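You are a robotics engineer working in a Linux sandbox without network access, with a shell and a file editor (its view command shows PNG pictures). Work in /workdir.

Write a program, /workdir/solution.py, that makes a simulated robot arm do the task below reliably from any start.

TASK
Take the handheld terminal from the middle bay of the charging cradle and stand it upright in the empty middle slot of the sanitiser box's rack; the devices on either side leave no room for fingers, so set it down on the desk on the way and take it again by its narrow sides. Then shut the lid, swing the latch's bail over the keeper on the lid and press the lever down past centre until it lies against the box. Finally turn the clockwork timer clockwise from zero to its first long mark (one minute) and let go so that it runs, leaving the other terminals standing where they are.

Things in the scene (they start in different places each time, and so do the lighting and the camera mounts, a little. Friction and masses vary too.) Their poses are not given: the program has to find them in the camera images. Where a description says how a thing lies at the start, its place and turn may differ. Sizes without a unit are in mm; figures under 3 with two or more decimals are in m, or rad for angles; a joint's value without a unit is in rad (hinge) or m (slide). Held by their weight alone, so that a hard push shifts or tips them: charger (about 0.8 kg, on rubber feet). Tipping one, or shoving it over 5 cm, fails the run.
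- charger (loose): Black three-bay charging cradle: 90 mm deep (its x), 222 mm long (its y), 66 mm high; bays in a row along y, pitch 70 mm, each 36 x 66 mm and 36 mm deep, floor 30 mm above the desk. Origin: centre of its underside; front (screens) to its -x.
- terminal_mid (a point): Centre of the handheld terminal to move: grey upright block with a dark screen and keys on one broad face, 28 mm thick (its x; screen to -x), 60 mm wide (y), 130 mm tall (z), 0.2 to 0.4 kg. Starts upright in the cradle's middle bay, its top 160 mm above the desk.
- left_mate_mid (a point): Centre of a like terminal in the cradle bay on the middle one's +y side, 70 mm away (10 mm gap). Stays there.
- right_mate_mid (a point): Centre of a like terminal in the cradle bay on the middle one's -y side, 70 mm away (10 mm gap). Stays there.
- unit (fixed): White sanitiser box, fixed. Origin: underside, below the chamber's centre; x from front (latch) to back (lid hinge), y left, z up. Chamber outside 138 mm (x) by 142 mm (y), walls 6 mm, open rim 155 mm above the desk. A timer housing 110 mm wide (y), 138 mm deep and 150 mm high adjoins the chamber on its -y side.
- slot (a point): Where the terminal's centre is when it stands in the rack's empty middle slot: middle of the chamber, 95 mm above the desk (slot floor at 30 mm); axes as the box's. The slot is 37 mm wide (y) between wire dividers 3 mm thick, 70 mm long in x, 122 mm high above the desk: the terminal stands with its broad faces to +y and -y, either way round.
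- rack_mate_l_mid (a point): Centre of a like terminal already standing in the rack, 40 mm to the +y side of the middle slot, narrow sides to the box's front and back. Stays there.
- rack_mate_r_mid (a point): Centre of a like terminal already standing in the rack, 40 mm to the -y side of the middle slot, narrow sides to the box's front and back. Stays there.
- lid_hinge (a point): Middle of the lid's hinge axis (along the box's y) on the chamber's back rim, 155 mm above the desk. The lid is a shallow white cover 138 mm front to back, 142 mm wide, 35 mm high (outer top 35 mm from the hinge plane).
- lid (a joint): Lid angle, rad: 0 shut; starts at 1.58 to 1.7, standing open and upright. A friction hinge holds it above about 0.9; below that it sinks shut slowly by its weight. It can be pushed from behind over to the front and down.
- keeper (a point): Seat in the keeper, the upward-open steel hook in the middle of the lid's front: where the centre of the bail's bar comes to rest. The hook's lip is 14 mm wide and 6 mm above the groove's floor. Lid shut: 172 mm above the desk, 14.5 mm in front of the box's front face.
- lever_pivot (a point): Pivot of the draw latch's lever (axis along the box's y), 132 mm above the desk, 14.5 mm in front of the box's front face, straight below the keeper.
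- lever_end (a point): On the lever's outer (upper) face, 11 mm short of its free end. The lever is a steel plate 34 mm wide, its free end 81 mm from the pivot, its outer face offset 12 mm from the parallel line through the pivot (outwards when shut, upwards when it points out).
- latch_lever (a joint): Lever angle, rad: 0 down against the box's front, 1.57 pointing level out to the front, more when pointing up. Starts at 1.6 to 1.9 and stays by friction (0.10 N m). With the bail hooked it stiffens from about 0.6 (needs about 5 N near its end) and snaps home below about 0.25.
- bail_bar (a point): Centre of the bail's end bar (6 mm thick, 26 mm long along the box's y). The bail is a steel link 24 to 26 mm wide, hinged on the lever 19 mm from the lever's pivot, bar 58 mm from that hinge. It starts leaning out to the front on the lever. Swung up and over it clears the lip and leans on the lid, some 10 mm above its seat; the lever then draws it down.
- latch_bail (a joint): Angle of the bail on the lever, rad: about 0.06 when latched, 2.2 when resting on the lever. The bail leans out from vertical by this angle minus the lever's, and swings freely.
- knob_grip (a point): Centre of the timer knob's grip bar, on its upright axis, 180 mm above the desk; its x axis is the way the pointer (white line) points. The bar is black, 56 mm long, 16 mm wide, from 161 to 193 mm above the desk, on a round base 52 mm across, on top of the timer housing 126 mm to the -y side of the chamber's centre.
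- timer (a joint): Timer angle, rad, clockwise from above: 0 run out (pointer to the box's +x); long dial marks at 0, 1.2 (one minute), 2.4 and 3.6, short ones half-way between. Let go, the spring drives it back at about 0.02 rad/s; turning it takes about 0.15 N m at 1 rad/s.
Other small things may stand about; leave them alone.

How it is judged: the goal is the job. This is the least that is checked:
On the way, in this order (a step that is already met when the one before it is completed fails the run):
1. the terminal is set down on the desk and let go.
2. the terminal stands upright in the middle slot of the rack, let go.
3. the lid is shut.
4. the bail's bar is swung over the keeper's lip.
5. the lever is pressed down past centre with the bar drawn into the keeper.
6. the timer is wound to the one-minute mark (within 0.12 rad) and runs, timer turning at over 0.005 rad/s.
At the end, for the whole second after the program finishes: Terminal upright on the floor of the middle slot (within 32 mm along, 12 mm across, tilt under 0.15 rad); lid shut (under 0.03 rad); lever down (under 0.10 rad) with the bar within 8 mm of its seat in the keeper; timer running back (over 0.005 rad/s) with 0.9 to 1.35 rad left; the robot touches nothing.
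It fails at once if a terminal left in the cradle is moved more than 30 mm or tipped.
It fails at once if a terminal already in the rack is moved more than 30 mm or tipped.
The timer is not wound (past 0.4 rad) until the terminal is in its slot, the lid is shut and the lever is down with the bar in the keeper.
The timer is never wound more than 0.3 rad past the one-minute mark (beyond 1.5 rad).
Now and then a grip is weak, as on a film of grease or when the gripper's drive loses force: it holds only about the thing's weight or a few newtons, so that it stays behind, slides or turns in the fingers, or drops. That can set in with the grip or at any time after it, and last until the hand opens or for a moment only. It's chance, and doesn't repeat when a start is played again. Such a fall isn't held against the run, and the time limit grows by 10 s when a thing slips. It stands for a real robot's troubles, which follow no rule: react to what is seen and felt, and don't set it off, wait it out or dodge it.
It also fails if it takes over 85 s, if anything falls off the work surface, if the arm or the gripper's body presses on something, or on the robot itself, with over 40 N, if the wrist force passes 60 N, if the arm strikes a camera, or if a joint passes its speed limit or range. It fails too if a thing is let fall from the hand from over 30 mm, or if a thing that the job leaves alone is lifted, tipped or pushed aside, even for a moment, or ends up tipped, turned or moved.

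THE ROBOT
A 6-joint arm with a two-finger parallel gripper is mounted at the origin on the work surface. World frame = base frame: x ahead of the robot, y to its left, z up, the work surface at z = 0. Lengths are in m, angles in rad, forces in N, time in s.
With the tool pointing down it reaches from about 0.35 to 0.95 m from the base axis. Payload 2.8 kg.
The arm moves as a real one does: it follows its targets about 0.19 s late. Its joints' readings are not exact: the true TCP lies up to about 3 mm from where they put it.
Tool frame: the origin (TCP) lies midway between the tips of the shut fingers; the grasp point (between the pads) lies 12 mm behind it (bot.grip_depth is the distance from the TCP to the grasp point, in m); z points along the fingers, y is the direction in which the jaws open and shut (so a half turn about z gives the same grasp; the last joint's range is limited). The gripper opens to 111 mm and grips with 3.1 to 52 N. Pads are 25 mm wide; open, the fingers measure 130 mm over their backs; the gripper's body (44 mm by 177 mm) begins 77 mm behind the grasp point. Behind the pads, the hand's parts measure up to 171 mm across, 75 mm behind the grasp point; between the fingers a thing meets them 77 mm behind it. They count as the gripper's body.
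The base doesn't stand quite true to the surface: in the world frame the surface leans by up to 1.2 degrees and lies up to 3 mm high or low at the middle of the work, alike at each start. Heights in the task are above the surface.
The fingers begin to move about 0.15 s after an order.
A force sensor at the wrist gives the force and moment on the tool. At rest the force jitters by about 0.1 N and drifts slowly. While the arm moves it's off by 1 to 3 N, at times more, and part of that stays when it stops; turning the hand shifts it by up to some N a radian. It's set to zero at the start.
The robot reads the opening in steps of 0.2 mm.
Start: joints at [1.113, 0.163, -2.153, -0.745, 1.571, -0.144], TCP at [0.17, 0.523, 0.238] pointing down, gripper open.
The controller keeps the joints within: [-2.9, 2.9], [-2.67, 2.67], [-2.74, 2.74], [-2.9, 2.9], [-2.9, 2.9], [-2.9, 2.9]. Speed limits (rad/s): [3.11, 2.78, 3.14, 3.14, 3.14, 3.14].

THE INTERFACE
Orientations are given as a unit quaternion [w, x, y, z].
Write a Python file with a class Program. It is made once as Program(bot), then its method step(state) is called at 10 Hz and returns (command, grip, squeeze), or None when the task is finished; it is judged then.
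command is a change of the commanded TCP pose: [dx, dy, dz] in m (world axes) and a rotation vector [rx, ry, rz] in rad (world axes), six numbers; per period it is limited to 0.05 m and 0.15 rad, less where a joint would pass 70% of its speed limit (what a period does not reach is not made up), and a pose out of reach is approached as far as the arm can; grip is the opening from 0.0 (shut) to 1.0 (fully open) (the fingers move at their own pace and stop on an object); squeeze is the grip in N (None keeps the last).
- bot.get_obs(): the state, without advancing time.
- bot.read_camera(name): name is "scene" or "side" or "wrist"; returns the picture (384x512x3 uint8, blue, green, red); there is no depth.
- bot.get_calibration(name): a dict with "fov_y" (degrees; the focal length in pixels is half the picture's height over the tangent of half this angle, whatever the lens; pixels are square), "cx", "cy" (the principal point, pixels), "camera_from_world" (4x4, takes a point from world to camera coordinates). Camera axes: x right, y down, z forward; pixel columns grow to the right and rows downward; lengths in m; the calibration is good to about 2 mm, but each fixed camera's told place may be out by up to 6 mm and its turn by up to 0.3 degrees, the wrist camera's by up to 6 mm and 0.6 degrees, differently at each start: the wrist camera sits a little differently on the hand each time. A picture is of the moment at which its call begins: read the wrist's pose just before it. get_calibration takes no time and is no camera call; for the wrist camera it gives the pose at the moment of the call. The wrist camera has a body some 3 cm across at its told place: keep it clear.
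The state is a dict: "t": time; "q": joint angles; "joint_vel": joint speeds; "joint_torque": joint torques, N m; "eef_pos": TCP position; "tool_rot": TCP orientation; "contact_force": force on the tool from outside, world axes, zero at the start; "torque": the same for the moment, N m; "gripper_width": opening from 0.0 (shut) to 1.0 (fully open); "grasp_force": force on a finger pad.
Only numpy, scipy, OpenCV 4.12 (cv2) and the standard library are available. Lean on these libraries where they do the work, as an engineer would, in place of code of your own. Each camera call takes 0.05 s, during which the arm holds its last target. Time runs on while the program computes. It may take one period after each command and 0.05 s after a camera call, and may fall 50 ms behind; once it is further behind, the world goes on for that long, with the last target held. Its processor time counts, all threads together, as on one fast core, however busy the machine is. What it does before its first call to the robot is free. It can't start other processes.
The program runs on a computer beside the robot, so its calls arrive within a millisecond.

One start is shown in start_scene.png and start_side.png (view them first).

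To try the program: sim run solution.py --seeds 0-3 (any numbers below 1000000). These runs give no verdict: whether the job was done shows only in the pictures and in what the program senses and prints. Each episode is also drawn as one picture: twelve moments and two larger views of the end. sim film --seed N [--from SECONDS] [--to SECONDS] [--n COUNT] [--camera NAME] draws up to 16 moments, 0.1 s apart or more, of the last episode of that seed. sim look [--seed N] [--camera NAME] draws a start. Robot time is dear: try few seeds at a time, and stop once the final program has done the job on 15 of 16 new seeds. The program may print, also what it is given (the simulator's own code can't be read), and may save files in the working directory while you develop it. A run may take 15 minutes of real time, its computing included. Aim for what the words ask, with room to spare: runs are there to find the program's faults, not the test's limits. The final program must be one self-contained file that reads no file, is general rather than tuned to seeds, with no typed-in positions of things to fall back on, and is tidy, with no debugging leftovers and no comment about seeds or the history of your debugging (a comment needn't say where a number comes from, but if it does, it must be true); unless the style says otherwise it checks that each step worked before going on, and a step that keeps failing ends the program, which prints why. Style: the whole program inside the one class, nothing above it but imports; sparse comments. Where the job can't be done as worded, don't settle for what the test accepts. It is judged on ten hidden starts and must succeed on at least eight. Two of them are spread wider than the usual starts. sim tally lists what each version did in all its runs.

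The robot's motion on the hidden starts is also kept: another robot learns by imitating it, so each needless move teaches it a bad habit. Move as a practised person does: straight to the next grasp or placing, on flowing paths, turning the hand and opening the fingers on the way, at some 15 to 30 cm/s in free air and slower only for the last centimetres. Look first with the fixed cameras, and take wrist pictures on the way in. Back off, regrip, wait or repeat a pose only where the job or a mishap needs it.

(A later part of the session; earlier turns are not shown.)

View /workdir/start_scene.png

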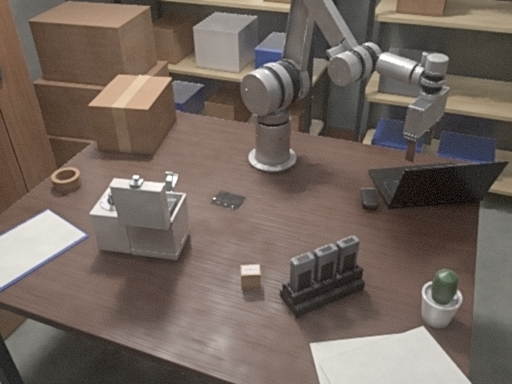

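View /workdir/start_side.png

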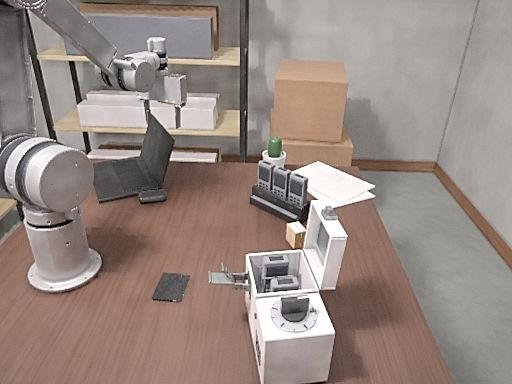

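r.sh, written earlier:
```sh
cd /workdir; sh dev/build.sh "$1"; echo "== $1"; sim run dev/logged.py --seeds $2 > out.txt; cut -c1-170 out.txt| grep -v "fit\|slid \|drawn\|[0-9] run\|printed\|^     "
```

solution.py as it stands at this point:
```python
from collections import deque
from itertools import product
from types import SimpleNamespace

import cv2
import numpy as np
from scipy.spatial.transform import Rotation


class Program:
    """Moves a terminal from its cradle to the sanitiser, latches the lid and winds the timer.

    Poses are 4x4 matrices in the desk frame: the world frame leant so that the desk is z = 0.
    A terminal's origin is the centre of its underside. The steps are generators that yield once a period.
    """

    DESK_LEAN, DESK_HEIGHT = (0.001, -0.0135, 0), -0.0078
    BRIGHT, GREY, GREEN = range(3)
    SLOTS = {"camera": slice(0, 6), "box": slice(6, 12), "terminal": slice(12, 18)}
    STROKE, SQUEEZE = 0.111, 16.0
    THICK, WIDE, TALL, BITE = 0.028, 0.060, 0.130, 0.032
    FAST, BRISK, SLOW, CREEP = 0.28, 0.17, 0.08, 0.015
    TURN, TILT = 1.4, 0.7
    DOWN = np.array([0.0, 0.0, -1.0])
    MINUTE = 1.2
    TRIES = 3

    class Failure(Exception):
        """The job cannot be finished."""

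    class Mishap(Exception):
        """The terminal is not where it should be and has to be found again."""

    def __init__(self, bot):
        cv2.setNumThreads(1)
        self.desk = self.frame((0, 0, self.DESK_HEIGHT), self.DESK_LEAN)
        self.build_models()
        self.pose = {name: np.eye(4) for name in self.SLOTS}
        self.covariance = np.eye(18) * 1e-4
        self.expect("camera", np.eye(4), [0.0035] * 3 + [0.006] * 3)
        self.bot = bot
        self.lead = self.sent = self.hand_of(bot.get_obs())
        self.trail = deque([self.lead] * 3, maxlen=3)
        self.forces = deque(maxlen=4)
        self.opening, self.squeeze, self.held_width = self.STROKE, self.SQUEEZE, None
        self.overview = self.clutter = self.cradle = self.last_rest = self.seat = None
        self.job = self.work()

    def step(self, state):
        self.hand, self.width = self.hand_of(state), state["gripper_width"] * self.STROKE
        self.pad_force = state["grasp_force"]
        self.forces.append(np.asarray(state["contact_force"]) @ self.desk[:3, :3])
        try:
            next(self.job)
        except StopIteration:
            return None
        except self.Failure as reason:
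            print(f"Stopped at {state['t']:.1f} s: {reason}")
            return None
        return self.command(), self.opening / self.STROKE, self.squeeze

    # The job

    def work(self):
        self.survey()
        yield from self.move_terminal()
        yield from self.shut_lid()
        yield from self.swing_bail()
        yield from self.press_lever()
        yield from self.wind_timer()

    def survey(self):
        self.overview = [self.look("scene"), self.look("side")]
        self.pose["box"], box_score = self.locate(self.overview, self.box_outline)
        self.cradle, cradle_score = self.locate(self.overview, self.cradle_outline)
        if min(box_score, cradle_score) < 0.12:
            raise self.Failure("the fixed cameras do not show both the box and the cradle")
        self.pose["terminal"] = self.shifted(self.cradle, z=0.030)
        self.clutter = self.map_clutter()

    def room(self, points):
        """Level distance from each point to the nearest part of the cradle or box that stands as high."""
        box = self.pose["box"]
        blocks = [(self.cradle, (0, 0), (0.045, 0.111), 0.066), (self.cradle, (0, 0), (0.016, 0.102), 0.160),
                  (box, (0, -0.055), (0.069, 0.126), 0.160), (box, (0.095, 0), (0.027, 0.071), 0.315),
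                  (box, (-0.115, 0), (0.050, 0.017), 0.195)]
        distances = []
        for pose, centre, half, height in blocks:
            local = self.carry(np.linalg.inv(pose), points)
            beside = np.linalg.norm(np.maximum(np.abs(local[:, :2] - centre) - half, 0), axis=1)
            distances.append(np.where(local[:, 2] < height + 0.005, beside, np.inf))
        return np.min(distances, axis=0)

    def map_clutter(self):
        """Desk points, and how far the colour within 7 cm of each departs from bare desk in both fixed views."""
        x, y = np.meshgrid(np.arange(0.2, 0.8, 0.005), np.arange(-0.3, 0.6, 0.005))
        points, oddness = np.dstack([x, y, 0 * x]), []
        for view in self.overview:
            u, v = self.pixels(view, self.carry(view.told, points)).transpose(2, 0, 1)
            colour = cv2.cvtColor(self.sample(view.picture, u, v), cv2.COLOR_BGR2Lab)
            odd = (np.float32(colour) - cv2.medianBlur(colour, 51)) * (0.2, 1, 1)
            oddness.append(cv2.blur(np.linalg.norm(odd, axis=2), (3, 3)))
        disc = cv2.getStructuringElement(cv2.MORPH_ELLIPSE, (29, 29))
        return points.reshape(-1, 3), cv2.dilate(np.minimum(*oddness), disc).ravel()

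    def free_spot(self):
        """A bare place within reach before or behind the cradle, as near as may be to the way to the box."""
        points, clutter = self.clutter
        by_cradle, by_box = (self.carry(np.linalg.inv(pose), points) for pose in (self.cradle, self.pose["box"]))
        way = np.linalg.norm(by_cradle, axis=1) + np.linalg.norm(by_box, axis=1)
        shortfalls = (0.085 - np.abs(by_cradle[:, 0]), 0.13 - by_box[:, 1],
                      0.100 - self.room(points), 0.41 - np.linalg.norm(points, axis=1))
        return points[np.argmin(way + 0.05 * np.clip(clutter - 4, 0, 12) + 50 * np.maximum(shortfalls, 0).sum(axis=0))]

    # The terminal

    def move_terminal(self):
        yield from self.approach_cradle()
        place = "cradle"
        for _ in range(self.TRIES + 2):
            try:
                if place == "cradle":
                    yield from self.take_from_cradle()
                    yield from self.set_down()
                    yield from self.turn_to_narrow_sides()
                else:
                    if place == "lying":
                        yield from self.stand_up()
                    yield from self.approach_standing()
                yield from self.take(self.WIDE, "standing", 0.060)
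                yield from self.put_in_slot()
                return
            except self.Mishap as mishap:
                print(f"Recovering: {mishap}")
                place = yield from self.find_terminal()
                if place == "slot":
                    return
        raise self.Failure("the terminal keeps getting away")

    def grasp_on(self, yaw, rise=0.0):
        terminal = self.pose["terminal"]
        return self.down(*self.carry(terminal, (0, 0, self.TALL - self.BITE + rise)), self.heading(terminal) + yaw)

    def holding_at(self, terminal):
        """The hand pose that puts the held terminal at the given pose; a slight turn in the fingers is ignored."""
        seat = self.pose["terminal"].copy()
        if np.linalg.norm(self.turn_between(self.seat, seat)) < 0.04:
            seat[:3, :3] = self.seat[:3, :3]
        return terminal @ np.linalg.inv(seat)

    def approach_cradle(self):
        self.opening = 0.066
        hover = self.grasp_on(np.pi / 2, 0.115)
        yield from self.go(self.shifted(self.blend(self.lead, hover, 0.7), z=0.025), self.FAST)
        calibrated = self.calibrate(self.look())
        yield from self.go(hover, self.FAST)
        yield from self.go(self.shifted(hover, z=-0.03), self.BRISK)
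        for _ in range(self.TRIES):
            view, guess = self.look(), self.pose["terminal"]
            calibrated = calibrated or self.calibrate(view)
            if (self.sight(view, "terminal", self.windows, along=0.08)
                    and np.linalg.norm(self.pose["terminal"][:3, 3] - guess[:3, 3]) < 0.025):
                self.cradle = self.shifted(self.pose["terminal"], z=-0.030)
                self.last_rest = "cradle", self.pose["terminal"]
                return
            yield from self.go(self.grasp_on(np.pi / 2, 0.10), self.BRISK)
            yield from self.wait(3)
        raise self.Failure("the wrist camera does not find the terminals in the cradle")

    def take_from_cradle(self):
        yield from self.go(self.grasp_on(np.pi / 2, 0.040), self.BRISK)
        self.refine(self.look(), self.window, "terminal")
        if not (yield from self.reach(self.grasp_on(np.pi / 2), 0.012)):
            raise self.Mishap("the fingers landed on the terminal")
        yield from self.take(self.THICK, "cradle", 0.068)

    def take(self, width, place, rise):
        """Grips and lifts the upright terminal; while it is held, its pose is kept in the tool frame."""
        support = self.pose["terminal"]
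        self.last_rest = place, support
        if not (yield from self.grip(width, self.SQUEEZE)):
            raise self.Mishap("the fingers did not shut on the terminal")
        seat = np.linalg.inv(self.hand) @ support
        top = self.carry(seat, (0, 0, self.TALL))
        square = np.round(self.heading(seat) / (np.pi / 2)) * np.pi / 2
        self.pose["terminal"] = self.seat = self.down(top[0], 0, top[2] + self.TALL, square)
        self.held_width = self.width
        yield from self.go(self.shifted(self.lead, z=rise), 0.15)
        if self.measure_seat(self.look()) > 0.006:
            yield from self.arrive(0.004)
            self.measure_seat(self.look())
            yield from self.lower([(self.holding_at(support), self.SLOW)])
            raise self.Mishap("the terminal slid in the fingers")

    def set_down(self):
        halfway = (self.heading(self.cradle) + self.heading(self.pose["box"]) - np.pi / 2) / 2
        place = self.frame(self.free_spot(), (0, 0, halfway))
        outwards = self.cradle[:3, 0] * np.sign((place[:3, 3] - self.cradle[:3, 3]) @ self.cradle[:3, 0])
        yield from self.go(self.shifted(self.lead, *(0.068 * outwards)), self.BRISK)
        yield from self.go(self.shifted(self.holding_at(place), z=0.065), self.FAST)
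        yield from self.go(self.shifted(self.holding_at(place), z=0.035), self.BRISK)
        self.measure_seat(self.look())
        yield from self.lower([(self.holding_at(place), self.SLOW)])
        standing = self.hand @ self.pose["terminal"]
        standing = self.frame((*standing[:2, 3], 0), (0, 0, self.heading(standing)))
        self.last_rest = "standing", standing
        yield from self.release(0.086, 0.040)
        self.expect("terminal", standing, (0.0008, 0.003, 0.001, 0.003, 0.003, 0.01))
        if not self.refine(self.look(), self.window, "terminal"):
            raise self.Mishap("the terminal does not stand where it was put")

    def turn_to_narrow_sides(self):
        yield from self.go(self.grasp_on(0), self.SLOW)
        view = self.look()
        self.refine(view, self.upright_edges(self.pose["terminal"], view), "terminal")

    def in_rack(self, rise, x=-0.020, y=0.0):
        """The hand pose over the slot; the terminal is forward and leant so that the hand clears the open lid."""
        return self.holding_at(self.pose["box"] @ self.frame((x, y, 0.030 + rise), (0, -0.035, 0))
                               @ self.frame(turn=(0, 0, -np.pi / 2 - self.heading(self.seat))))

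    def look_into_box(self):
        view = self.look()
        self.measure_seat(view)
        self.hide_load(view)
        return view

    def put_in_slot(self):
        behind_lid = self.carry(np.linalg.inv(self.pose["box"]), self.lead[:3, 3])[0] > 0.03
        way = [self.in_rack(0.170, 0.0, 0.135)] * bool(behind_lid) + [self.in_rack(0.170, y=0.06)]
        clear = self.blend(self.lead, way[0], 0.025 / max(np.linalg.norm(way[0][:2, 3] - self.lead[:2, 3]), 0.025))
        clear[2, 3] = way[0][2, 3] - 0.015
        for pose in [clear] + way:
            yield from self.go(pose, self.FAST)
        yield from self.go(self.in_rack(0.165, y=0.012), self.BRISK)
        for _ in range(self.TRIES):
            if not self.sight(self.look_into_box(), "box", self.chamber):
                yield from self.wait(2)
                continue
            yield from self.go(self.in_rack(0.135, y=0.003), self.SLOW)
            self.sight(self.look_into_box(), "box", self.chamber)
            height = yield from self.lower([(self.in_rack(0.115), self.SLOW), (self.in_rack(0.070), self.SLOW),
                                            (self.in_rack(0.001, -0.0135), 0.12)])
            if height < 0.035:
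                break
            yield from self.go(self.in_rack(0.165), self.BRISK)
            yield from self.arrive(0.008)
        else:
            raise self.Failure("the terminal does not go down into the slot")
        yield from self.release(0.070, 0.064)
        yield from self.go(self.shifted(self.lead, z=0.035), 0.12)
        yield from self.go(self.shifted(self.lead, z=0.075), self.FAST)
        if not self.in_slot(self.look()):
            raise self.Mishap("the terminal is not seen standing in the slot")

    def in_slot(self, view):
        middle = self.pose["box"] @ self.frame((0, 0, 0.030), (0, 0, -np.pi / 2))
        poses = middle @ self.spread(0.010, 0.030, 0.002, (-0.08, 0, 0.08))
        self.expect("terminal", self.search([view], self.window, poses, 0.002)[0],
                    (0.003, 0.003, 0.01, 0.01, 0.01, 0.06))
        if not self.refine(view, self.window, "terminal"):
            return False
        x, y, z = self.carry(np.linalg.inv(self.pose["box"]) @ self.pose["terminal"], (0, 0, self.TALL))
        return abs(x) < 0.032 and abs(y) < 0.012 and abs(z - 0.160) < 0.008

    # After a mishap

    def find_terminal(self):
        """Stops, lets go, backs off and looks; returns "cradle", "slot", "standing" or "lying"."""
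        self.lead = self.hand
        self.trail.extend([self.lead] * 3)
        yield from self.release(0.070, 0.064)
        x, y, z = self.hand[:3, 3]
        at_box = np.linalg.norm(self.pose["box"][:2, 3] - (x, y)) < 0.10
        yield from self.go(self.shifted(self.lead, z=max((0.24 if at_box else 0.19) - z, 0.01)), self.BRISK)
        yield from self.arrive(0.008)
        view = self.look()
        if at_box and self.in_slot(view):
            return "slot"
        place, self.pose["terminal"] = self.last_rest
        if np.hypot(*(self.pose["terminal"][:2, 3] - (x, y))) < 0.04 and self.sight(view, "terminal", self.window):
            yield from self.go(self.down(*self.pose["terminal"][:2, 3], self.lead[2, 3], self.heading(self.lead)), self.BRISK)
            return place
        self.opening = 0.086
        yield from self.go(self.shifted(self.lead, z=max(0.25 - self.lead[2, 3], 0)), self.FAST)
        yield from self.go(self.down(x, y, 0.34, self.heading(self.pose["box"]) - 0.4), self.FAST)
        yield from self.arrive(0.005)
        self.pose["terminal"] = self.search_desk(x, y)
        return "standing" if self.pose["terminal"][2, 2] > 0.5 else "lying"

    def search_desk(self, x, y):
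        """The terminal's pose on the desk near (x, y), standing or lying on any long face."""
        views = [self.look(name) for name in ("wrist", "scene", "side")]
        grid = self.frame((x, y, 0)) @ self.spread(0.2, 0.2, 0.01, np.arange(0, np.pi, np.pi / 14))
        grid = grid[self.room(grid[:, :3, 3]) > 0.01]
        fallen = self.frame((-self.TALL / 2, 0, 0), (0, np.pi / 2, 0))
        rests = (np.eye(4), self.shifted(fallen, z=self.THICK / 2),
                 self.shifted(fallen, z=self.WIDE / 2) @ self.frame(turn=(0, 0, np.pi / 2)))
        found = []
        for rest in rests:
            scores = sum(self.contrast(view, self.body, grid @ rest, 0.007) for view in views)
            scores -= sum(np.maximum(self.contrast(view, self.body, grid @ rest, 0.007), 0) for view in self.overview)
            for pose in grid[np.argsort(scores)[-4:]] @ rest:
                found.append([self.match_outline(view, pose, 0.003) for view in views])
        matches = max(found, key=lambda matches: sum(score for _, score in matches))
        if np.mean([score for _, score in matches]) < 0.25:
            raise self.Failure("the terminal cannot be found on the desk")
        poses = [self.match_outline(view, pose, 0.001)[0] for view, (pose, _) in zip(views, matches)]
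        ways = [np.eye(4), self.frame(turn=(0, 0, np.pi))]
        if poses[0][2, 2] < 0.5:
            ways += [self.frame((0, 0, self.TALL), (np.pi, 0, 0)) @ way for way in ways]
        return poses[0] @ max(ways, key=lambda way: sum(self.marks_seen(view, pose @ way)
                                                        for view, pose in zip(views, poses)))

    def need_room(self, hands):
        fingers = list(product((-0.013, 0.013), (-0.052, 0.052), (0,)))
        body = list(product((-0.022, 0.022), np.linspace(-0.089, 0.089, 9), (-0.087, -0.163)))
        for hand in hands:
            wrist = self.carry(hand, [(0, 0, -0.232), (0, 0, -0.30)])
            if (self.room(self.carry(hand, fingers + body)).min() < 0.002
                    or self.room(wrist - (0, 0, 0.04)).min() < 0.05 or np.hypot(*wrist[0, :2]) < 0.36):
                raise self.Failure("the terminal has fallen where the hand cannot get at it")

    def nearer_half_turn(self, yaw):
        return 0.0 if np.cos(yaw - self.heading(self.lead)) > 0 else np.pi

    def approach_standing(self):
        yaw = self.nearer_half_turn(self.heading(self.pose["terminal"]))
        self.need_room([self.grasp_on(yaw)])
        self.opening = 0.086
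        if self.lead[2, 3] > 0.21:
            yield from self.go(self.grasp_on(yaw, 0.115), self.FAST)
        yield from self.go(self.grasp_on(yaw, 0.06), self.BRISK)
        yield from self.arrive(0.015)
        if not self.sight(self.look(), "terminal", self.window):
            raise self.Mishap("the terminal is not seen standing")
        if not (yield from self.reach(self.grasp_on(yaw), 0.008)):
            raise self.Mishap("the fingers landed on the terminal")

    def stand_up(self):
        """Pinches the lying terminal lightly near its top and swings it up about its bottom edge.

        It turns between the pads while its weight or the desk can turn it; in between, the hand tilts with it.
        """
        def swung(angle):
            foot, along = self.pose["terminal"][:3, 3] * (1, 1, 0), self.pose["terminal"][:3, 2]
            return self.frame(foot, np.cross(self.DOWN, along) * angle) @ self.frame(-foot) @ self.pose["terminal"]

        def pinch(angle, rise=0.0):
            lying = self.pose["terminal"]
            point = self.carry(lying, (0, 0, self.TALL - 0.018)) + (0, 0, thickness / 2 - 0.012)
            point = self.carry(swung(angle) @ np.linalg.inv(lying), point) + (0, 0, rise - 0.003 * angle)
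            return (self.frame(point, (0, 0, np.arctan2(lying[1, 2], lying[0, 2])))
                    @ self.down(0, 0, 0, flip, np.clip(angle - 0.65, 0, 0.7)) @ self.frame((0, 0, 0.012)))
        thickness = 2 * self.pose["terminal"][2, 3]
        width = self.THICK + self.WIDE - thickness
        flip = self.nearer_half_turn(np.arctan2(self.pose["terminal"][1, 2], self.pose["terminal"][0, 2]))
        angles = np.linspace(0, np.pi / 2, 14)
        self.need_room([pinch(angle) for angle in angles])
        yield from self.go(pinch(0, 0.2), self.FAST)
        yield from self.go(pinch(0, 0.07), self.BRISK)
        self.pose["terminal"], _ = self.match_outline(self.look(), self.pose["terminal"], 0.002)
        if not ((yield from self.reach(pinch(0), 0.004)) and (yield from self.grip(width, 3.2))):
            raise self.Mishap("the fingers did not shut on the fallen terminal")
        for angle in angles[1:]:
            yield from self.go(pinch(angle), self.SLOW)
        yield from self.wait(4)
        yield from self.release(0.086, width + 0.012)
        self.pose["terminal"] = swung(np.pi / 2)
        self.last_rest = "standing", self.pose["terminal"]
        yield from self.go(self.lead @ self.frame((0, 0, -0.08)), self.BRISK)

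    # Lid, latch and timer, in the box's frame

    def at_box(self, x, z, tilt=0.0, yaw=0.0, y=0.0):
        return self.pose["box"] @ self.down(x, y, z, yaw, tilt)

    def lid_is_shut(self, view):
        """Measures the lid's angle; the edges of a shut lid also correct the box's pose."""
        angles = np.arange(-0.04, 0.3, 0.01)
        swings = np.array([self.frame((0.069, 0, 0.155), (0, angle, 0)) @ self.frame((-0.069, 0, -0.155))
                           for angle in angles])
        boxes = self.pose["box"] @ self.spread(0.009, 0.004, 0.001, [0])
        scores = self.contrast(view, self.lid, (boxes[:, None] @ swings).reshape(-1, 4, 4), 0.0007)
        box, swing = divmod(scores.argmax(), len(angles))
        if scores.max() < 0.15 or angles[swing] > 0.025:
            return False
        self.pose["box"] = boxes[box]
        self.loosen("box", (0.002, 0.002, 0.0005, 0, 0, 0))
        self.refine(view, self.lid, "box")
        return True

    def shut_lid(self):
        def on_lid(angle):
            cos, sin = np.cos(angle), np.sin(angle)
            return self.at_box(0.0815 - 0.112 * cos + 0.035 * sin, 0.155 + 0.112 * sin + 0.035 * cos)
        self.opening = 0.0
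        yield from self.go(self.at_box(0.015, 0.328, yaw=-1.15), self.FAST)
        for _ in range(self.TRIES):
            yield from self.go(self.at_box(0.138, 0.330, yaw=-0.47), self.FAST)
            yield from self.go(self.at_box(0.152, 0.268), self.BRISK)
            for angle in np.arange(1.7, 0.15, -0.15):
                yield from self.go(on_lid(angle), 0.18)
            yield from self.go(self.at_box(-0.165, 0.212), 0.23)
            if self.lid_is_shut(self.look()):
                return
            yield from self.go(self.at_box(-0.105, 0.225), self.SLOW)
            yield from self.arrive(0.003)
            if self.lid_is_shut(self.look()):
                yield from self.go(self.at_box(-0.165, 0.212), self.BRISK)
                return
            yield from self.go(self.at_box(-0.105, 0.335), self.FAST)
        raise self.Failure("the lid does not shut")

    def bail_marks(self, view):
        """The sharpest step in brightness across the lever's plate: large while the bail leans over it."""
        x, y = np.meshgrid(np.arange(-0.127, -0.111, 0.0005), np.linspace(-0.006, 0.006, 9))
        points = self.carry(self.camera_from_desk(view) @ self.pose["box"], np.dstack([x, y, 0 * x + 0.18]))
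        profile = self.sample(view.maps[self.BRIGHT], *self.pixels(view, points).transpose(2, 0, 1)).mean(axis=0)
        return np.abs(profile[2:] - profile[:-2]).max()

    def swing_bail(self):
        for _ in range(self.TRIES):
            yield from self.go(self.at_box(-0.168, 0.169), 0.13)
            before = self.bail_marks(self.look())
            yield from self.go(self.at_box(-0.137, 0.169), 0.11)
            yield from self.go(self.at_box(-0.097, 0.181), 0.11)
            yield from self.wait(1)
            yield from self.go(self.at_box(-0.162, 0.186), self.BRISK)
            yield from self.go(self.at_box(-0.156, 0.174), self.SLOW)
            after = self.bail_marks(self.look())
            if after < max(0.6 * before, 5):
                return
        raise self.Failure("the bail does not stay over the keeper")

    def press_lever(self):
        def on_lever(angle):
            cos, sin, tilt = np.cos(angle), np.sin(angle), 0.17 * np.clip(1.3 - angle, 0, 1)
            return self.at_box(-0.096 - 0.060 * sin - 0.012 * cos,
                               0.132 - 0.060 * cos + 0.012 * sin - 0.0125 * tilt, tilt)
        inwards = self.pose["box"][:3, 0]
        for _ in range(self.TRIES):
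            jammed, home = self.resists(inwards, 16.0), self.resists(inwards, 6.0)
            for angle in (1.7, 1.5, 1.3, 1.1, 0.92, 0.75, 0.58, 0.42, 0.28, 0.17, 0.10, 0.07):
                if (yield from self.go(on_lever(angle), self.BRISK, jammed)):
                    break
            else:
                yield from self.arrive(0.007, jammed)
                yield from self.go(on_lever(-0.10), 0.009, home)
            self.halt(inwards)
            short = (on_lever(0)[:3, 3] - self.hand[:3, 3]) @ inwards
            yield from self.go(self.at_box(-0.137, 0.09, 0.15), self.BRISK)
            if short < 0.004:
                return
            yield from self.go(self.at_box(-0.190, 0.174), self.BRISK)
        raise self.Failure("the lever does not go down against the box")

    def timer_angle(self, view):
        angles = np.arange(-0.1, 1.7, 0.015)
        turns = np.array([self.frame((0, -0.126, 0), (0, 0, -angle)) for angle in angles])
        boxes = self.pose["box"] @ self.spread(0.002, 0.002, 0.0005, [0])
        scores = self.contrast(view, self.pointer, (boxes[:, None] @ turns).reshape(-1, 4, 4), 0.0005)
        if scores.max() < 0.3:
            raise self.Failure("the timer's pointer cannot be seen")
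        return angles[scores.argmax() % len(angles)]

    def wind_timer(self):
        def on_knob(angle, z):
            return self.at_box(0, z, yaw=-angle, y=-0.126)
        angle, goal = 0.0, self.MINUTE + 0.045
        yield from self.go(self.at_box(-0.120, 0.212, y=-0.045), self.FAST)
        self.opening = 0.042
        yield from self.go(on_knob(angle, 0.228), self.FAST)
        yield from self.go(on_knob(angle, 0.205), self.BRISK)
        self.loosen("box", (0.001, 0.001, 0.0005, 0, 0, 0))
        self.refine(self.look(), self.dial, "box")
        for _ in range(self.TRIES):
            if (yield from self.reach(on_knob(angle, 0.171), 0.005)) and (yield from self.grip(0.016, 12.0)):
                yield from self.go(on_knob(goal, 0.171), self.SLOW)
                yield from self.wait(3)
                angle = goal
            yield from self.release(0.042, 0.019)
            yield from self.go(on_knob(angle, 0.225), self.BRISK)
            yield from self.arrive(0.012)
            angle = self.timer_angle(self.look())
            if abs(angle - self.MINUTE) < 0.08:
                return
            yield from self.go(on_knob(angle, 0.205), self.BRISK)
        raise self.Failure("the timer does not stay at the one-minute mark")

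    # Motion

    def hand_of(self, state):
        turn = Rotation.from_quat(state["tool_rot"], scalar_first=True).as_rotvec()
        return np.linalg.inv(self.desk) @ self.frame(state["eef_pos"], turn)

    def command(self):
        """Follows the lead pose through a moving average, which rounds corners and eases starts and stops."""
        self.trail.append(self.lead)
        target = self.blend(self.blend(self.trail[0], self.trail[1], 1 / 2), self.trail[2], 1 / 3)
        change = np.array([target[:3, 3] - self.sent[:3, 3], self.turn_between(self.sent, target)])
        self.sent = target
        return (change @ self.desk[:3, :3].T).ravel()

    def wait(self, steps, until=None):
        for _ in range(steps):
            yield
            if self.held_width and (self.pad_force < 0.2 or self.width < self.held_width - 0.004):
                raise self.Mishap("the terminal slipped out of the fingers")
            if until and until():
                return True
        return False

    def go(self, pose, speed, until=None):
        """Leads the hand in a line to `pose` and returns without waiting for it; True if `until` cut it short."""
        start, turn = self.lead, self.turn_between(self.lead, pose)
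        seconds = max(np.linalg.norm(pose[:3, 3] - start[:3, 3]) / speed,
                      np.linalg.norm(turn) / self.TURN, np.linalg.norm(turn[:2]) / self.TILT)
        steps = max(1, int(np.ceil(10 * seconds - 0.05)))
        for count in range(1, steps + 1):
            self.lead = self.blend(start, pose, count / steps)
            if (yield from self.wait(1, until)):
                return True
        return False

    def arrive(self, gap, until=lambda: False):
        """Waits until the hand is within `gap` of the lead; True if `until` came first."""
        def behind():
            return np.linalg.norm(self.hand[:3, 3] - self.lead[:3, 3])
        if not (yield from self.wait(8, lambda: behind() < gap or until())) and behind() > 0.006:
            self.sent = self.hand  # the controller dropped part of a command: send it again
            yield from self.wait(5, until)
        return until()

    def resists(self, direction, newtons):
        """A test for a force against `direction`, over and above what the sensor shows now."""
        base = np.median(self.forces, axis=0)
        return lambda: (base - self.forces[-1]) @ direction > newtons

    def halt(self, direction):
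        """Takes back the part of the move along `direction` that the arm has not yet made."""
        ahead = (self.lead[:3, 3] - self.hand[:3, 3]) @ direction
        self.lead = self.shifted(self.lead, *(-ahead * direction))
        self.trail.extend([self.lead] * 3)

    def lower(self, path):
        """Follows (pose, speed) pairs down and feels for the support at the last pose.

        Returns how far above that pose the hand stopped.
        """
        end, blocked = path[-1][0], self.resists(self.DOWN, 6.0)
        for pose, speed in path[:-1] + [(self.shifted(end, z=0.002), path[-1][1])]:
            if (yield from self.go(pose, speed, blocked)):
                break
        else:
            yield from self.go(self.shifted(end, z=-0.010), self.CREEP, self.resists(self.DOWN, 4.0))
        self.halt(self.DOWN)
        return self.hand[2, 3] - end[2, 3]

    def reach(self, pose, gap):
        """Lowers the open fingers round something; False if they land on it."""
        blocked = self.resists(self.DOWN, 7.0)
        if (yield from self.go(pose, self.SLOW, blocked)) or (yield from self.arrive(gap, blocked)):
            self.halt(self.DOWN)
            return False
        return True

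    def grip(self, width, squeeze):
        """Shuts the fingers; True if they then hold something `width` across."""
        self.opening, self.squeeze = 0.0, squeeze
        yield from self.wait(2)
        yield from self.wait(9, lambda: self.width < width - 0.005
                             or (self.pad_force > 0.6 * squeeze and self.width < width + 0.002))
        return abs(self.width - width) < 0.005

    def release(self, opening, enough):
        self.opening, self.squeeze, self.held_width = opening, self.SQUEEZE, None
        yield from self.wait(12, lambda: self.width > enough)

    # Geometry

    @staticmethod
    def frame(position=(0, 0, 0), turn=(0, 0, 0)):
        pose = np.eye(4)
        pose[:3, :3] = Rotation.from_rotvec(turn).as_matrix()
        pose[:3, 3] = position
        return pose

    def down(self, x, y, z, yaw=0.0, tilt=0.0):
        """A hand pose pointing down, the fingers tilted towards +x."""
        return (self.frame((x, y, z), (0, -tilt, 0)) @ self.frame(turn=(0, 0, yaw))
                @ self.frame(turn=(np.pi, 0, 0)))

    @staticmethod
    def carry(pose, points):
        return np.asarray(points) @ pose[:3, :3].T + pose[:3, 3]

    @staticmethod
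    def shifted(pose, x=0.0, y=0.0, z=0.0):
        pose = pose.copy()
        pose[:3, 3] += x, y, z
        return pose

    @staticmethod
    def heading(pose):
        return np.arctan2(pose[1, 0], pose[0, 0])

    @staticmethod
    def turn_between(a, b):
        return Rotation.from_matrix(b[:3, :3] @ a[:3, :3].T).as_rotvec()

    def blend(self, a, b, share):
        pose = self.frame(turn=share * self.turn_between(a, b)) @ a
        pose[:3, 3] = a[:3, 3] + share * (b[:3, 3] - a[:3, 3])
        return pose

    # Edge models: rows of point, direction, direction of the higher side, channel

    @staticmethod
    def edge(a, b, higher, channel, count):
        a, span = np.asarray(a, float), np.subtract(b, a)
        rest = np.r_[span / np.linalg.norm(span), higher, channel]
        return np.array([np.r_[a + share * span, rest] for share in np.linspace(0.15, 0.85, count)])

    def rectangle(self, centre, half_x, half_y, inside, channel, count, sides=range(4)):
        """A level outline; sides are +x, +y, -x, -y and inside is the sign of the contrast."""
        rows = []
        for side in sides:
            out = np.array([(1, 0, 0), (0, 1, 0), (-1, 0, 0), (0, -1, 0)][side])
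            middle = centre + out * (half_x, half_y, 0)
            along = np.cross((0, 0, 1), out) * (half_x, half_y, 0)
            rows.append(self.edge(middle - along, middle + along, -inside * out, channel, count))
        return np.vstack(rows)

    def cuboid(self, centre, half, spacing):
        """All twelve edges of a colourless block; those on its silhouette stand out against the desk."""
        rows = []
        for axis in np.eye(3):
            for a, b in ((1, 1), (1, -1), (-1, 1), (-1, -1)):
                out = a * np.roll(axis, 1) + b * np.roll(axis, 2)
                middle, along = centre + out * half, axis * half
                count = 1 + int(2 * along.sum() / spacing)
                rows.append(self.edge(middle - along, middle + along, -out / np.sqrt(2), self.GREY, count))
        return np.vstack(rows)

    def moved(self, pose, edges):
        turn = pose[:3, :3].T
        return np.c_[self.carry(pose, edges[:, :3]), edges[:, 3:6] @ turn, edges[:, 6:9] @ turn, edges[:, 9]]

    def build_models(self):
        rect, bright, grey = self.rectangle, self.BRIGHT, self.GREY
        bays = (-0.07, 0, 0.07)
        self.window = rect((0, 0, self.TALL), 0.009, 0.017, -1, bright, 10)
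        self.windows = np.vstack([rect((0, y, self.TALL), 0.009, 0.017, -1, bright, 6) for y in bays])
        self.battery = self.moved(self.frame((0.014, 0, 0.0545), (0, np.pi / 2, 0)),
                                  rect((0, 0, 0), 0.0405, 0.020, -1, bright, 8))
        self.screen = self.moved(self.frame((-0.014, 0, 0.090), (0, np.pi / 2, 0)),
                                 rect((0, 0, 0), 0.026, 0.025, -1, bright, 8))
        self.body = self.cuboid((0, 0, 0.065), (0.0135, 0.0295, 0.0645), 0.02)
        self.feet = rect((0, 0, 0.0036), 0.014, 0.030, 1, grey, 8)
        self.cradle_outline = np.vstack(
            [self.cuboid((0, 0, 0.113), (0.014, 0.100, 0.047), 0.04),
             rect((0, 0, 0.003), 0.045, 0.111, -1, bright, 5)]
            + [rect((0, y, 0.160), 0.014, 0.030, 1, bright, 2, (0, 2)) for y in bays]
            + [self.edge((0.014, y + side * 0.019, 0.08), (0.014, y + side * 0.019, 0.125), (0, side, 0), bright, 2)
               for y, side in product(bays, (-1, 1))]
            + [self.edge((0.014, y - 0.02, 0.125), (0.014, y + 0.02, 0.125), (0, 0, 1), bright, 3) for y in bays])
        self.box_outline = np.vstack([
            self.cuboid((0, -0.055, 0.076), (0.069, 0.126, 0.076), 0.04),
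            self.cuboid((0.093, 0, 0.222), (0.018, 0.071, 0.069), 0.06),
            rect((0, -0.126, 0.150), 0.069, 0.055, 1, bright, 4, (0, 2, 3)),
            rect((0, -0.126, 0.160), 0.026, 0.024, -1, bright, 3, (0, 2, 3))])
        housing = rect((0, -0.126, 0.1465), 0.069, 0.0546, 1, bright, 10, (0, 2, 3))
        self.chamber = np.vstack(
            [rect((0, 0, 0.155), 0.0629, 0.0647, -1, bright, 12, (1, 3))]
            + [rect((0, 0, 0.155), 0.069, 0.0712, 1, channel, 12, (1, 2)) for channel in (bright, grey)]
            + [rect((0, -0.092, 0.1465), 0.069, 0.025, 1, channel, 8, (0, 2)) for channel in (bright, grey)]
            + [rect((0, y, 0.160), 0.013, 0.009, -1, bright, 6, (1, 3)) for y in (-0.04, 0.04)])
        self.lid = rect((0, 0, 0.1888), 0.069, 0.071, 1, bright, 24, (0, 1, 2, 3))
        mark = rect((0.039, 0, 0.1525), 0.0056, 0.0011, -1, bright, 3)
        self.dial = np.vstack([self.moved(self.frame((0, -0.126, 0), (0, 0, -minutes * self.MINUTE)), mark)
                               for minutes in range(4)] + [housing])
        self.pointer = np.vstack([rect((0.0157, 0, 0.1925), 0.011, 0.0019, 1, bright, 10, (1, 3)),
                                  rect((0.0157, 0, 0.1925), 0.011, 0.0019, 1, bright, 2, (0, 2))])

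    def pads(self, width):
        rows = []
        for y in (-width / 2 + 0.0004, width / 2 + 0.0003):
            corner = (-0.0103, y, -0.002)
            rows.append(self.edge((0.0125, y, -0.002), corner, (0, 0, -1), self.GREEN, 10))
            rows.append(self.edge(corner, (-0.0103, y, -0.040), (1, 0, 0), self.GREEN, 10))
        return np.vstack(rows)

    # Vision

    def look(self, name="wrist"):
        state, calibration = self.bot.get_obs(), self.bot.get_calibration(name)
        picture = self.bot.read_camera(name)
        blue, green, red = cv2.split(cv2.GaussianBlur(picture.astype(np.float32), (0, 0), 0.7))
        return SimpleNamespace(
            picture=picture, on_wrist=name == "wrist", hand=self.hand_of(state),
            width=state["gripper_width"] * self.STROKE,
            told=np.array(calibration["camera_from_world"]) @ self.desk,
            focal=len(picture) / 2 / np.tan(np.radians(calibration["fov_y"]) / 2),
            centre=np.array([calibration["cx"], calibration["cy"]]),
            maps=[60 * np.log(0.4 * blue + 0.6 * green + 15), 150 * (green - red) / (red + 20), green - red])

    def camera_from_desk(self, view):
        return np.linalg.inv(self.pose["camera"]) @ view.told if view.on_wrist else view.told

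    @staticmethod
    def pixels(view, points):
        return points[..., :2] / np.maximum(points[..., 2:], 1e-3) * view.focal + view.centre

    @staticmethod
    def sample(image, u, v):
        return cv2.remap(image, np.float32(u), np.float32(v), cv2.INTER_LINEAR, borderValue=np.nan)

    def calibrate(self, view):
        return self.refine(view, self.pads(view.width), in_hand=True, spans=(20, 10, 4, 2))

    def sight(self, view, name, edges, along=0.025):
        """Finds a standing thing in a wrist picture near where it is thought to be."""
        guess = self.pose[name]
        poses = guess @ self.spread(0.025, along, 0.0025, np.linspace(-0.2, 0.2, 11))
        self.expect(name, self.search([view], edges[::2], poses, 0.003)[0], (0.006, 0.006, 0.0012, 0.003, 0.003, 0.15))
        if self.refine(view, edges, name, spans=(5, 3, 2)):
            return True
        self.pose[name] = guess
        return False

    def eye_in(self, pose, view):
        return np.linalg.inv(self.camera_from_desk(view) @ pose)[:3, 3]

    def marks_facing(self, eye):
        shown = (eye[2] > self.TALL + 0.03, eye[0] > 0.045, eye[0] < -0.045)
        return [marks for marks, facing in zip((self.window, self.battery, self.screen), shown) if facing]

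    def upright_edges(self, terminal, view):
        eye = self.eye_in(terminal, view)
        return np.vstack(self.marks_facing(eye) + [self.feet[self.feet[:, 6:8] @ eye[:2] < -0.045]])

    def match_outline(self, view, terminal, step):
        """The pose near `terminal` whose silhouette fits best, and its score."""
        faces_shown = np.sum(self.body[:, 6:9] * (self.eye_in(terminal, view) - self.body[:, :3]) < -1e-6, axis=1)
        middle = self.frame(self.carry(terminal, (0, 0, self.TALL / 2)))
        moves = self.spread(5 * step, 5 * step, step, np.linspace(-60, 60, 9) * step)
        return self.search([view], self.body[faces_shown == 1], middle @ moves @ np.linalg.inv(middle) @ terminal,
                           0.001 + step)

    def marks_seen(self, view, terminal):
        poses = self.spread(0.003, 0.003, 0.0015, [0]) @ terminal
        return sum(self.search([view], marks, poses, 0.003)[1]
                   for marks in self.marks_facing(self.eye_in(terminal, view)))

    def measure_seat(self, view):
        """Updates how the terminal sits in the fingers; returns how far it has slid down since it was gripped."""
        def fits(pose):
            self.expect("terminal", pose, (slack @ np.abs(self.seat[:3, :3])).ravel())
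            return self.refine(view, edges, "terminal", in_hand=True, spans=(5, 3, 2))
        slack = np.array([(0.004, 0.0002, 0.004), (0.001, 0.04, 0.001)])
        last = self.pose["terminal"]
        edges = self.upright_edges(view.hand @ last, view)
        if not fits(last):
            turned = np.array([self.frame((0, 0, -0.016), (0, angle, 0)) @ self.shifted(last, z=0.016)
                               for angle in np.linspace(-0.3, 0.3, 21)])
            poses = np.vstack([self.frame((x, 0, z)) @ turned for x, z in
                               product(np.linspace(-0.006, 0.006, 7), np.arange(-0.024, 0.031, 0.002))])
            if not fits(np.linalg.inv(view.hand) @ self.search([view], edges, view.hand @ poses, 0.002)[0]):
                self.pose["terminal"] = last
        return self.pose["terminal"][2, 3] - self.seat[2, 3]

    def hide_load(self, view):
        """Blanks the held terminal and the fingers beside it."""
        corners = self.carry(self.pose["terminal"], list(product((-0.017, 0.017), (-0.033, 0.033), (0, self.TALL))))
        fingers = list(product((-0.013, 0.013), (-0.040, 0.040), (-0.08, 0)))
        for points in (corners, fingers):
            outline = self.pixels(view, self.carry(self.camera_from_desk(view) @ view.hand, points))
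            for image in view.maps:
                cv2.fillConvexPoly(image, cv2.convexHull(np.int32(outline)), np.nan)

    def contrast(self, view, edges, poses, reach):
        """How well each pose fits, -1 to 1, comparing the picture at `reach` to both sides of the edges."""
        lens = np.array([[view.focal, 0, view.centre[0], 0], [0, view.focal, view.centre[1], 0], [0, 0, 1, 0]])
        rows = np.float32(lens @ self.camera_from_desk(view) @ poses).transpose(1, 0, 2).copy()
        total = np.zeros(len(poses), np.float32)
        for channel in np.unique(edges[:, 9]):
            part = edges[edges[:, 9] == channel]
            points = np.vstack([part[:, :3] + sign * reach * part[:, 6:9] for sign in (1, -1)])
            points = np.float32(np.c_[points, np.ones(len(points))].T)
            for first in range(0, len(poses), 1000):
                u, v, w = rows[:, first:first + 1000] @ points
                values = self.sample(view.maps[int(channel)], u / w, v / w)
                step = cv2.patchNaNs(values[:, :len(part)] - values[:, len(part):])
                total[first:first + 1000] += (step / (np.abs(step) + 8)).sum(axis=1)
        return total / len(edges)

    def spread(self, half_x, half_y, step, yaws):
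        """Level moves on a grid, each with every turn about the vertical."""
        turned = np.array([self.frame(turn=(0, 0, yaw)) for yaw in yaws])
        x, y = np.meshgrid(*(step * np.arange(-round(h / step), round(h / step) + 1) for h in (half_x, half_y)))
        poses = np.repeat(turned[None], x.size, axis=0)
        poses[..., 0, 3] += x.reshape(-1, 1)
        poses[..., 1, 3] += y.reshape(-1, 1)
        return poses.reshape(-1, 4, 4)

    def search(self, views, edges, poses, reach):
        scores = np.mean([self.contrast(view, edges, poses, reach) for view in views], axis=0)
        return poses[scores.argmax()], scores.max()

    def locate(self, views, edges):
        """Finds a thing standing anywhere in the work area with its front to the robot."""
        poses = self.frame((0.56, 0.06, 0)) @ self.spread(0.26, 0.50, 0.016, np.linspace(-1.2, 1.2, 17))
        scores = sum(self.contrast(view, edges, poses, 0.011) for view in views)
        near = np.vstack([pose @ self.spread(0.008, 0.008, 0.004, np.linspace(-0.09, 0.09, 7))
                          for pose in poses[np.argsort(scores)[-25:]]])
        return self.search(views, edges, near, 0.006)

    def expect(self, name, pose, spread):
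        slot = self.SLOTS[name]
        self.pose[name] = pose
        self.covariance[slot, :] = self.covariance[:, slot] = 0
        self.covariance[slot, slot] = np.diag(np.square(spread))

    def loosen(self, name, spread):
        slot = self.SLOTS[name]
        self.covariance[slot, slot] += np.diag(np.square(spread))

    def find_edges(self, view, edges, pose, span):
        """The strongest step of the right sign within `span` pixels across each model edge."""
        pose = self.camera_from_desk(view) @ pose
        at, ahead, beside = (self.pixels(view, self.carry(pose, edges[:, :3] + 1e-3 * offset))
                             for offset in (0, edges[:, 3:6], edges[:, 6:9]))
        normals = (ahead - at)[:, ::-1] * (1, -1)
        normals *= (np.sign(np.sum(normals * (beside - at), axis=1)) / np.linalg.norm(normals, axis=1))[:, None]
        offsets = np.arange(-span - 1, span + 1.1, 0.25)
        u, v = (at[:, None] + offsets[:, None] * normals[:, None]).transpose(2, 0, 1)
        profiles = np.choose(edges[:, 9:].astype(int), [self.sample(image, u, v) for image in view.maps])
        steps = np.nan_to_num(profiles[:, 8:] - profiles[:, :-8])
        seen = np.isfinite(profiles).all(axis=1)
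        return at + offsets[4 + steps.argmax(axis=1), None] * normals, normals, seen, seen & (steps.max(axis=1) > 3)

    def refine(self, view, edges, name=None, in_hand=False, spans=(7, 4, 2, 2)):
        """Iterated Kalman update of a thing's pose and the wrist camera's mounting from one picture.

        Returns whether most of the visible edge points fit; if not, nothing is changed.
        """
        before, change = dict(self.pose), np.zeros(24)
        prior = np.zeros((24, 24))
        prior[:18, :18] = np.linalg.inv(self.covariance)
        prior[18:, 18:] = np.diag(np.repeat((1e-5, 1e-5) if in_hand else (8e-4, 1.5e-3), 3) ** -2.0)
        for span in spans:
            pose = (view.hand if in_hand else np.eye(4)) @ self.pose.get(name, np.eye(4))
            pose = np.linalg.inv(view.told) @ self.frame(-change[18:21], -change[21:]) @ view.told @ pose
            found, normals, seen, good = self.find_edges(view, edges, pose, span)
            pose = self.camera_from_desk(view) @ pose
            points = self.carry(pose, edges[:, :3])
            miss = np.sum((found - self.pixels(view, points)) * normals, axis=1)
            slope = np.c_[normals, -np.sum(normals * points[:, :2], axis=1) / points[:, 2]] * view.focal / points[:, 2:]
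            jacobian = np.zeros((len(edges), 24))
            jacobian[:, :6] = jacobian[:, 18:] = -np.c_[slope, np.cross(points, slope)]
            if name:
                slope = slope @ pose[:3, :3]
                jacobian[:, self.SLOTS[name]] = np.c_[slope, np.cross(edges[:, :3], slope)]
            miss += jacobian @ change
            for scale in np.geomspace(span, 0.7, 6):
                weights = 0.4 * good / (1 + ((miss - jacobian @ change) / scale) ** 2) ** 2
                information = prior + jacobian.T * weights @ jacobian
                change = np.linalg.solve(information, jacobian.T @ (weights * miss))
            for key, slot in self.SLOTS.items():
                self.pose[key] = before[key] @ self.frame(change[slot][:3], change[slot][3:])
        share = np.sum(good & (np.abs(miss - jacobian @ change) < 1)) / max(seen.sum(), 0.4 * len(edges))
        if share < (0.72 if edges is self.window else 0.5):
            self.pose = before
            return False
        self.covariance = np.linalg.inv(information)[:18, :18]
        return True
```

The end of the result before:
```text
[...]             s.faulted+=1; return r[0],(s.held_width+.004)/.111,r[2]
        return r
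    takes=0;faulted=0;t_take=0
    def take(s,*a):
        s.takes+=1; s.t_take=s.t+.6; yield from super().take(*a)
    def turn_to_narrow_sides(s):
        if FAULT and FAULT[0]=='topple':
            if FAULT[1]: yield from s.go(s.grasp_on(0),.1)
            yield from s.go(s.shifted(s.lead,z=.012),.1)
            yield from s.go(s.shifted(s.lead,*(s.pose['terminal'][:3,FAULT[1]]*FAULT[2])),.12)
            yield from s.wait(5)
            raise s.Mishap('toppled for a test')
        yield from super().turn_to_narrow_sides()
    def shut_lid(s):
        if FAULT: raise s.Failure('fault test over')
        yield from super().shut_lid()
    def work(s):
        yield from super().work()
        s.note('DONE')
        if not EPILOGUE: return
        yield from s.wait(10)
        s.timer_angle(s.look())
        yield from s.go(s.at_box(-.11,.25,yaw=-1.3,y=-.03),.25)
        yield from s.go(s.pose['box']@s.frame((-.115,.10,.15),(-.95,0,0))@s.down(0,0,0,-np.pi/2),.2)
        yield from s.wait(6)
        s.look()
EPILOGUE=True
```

```bash
cd /workdir && python3 - <<'E'
s=open('solution.py').read()
old='''            yield from self.go(self.down(*self.pose["terminal"][:2, 3], self.lead[2, 3], self.heading(self.lead)), self.BRISK)
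'''
new='''            above = self.down(*self.pose["terminal"][:2, 3], self.lead[2, 3], self.heading(self.lead))
            yield from self.go(above, self.BRISK)
'''
assert old in s
open('solution.py','w').write(s.replace(old,new))
E
awk 'length>120' solution.py; sh dev/r.sh None 12-14; cat out.txt | grep -v "  fit" | tail -30
```

```text
== None
seed 12: ran (4.87 s, 0.27 s of it while the program computed)
  peaks (forces smoothed over 0.04 s; joint_speed as a share of its limit): {'wrist_N': 0.98, 'joint_speed': 0.31}
    id 19555.948
    0.0 survey [ 0.5691 -0.0933] -0.12 0.3236 [0.4404 0.1856] 0.3 0.3304
    Stopped at 3.6 s: the wrist camera does not find the terminals in the cradle
seed 13: ran (32.17 s, 0.28 s of it while the program computed)
  peaks (forces smoothed over 0.04 s; joint_speed as a share of its limit): {'wrist_N': 30.51, 'joint_speed': 0.58}
    id 19555.948
    0.0 survey [ 0.5954 -0.1046] -0.12 0.3049 [0.4853 0.338 ] -0.21 0.3714
    13.7 slot -0.0002
    14.6 in slot -0.011 -0.001 0.1592
    17.8 lid -0.01 0.3386 [ 0.0011  0.0009 -0.    ]
    19.7 bail 9.9308 0.3604
    22.3 lever 0.0001
    27.1 timer 1.205 0.7804
    27.1 DONE
    28.2 timer 1.19 0.7713
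seed 14: ran (32.69 s, 0.29 s of it while the program computed)
  peaks (forces smoothed over 0.04 s; joint_speed as a share of its limit): {'wrist_N': 24.46, 'joint_speed': 0.5}
    id 19555.962
    0.0 survey [ 0.5908 -0.1561] 0.15 0.3179 [0.5809 0.3981] 0.54 0.3095
    14.2 slot -0.0006
    15.1 in slot -0.0134 -0.0001 0.1585
    18.3 lid -0.01 0.3488 [-0.0003  0.002   0.    ]
    20.2 bail 23.0632 0.5519
    22.8 lever 0.0001
    27.6 timer 1.22 0.8199
    27.6 DONE
    28.7 timer 1.205 0.8166
    13.7 slot -0.0002
    14.6 in slot -0.011 -0.001 0.1592
    17.8 lid -0.01 0.3386 [ 0.0011  0.0009 -0.    ]
    19.7 bail 9.9308 0.3604
    22.3 lever 0.0001
    27.1 timer 1.205 0.7804
    27.1 DONE
    28.2 timer 1.19 0.7713
seed 14: ran (32.69 s, 0.29 s of it while the program computed)
  peaks (forces smoothed over 0.04 s; joint_speed as a share of its limit): {'wrist_N': 24.46, 'joint_speed': 0.5}
  printed:
    id 19555.962
    0.0 survey [ 0.5908 -0.1561] 0.15 0.3179 [0.5809 0.3981] 0.54 0.3095
    4.4 slid  -0.0022
    6.3 slid  -0.0011
    9.7 slid  0.0009
    11.5 slid  0.0
    12.0 slid  -0.0001
    14.2 slot -0.0006
    15.1 in slot -0.0134 -0.0001 0.1585
    18.3 lid -0.01 0.3488 [-0.0003  0.002   0.    ]
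    20.2 bail 23.0632 0.5519
    22.8 lever 0.0001
    27.6 timer 1.22 0.8199
    27.6 DONE
    28.7 timer 1.205 0.8166
seed 12 drawn, picture: /workdir/pics/film_38_12.png
seed 13 drawn, picture: /workdir/pics/film_38_13.png
seed 14 drawn, picture: /workdir/pics/film_38_14.png
3 run
```

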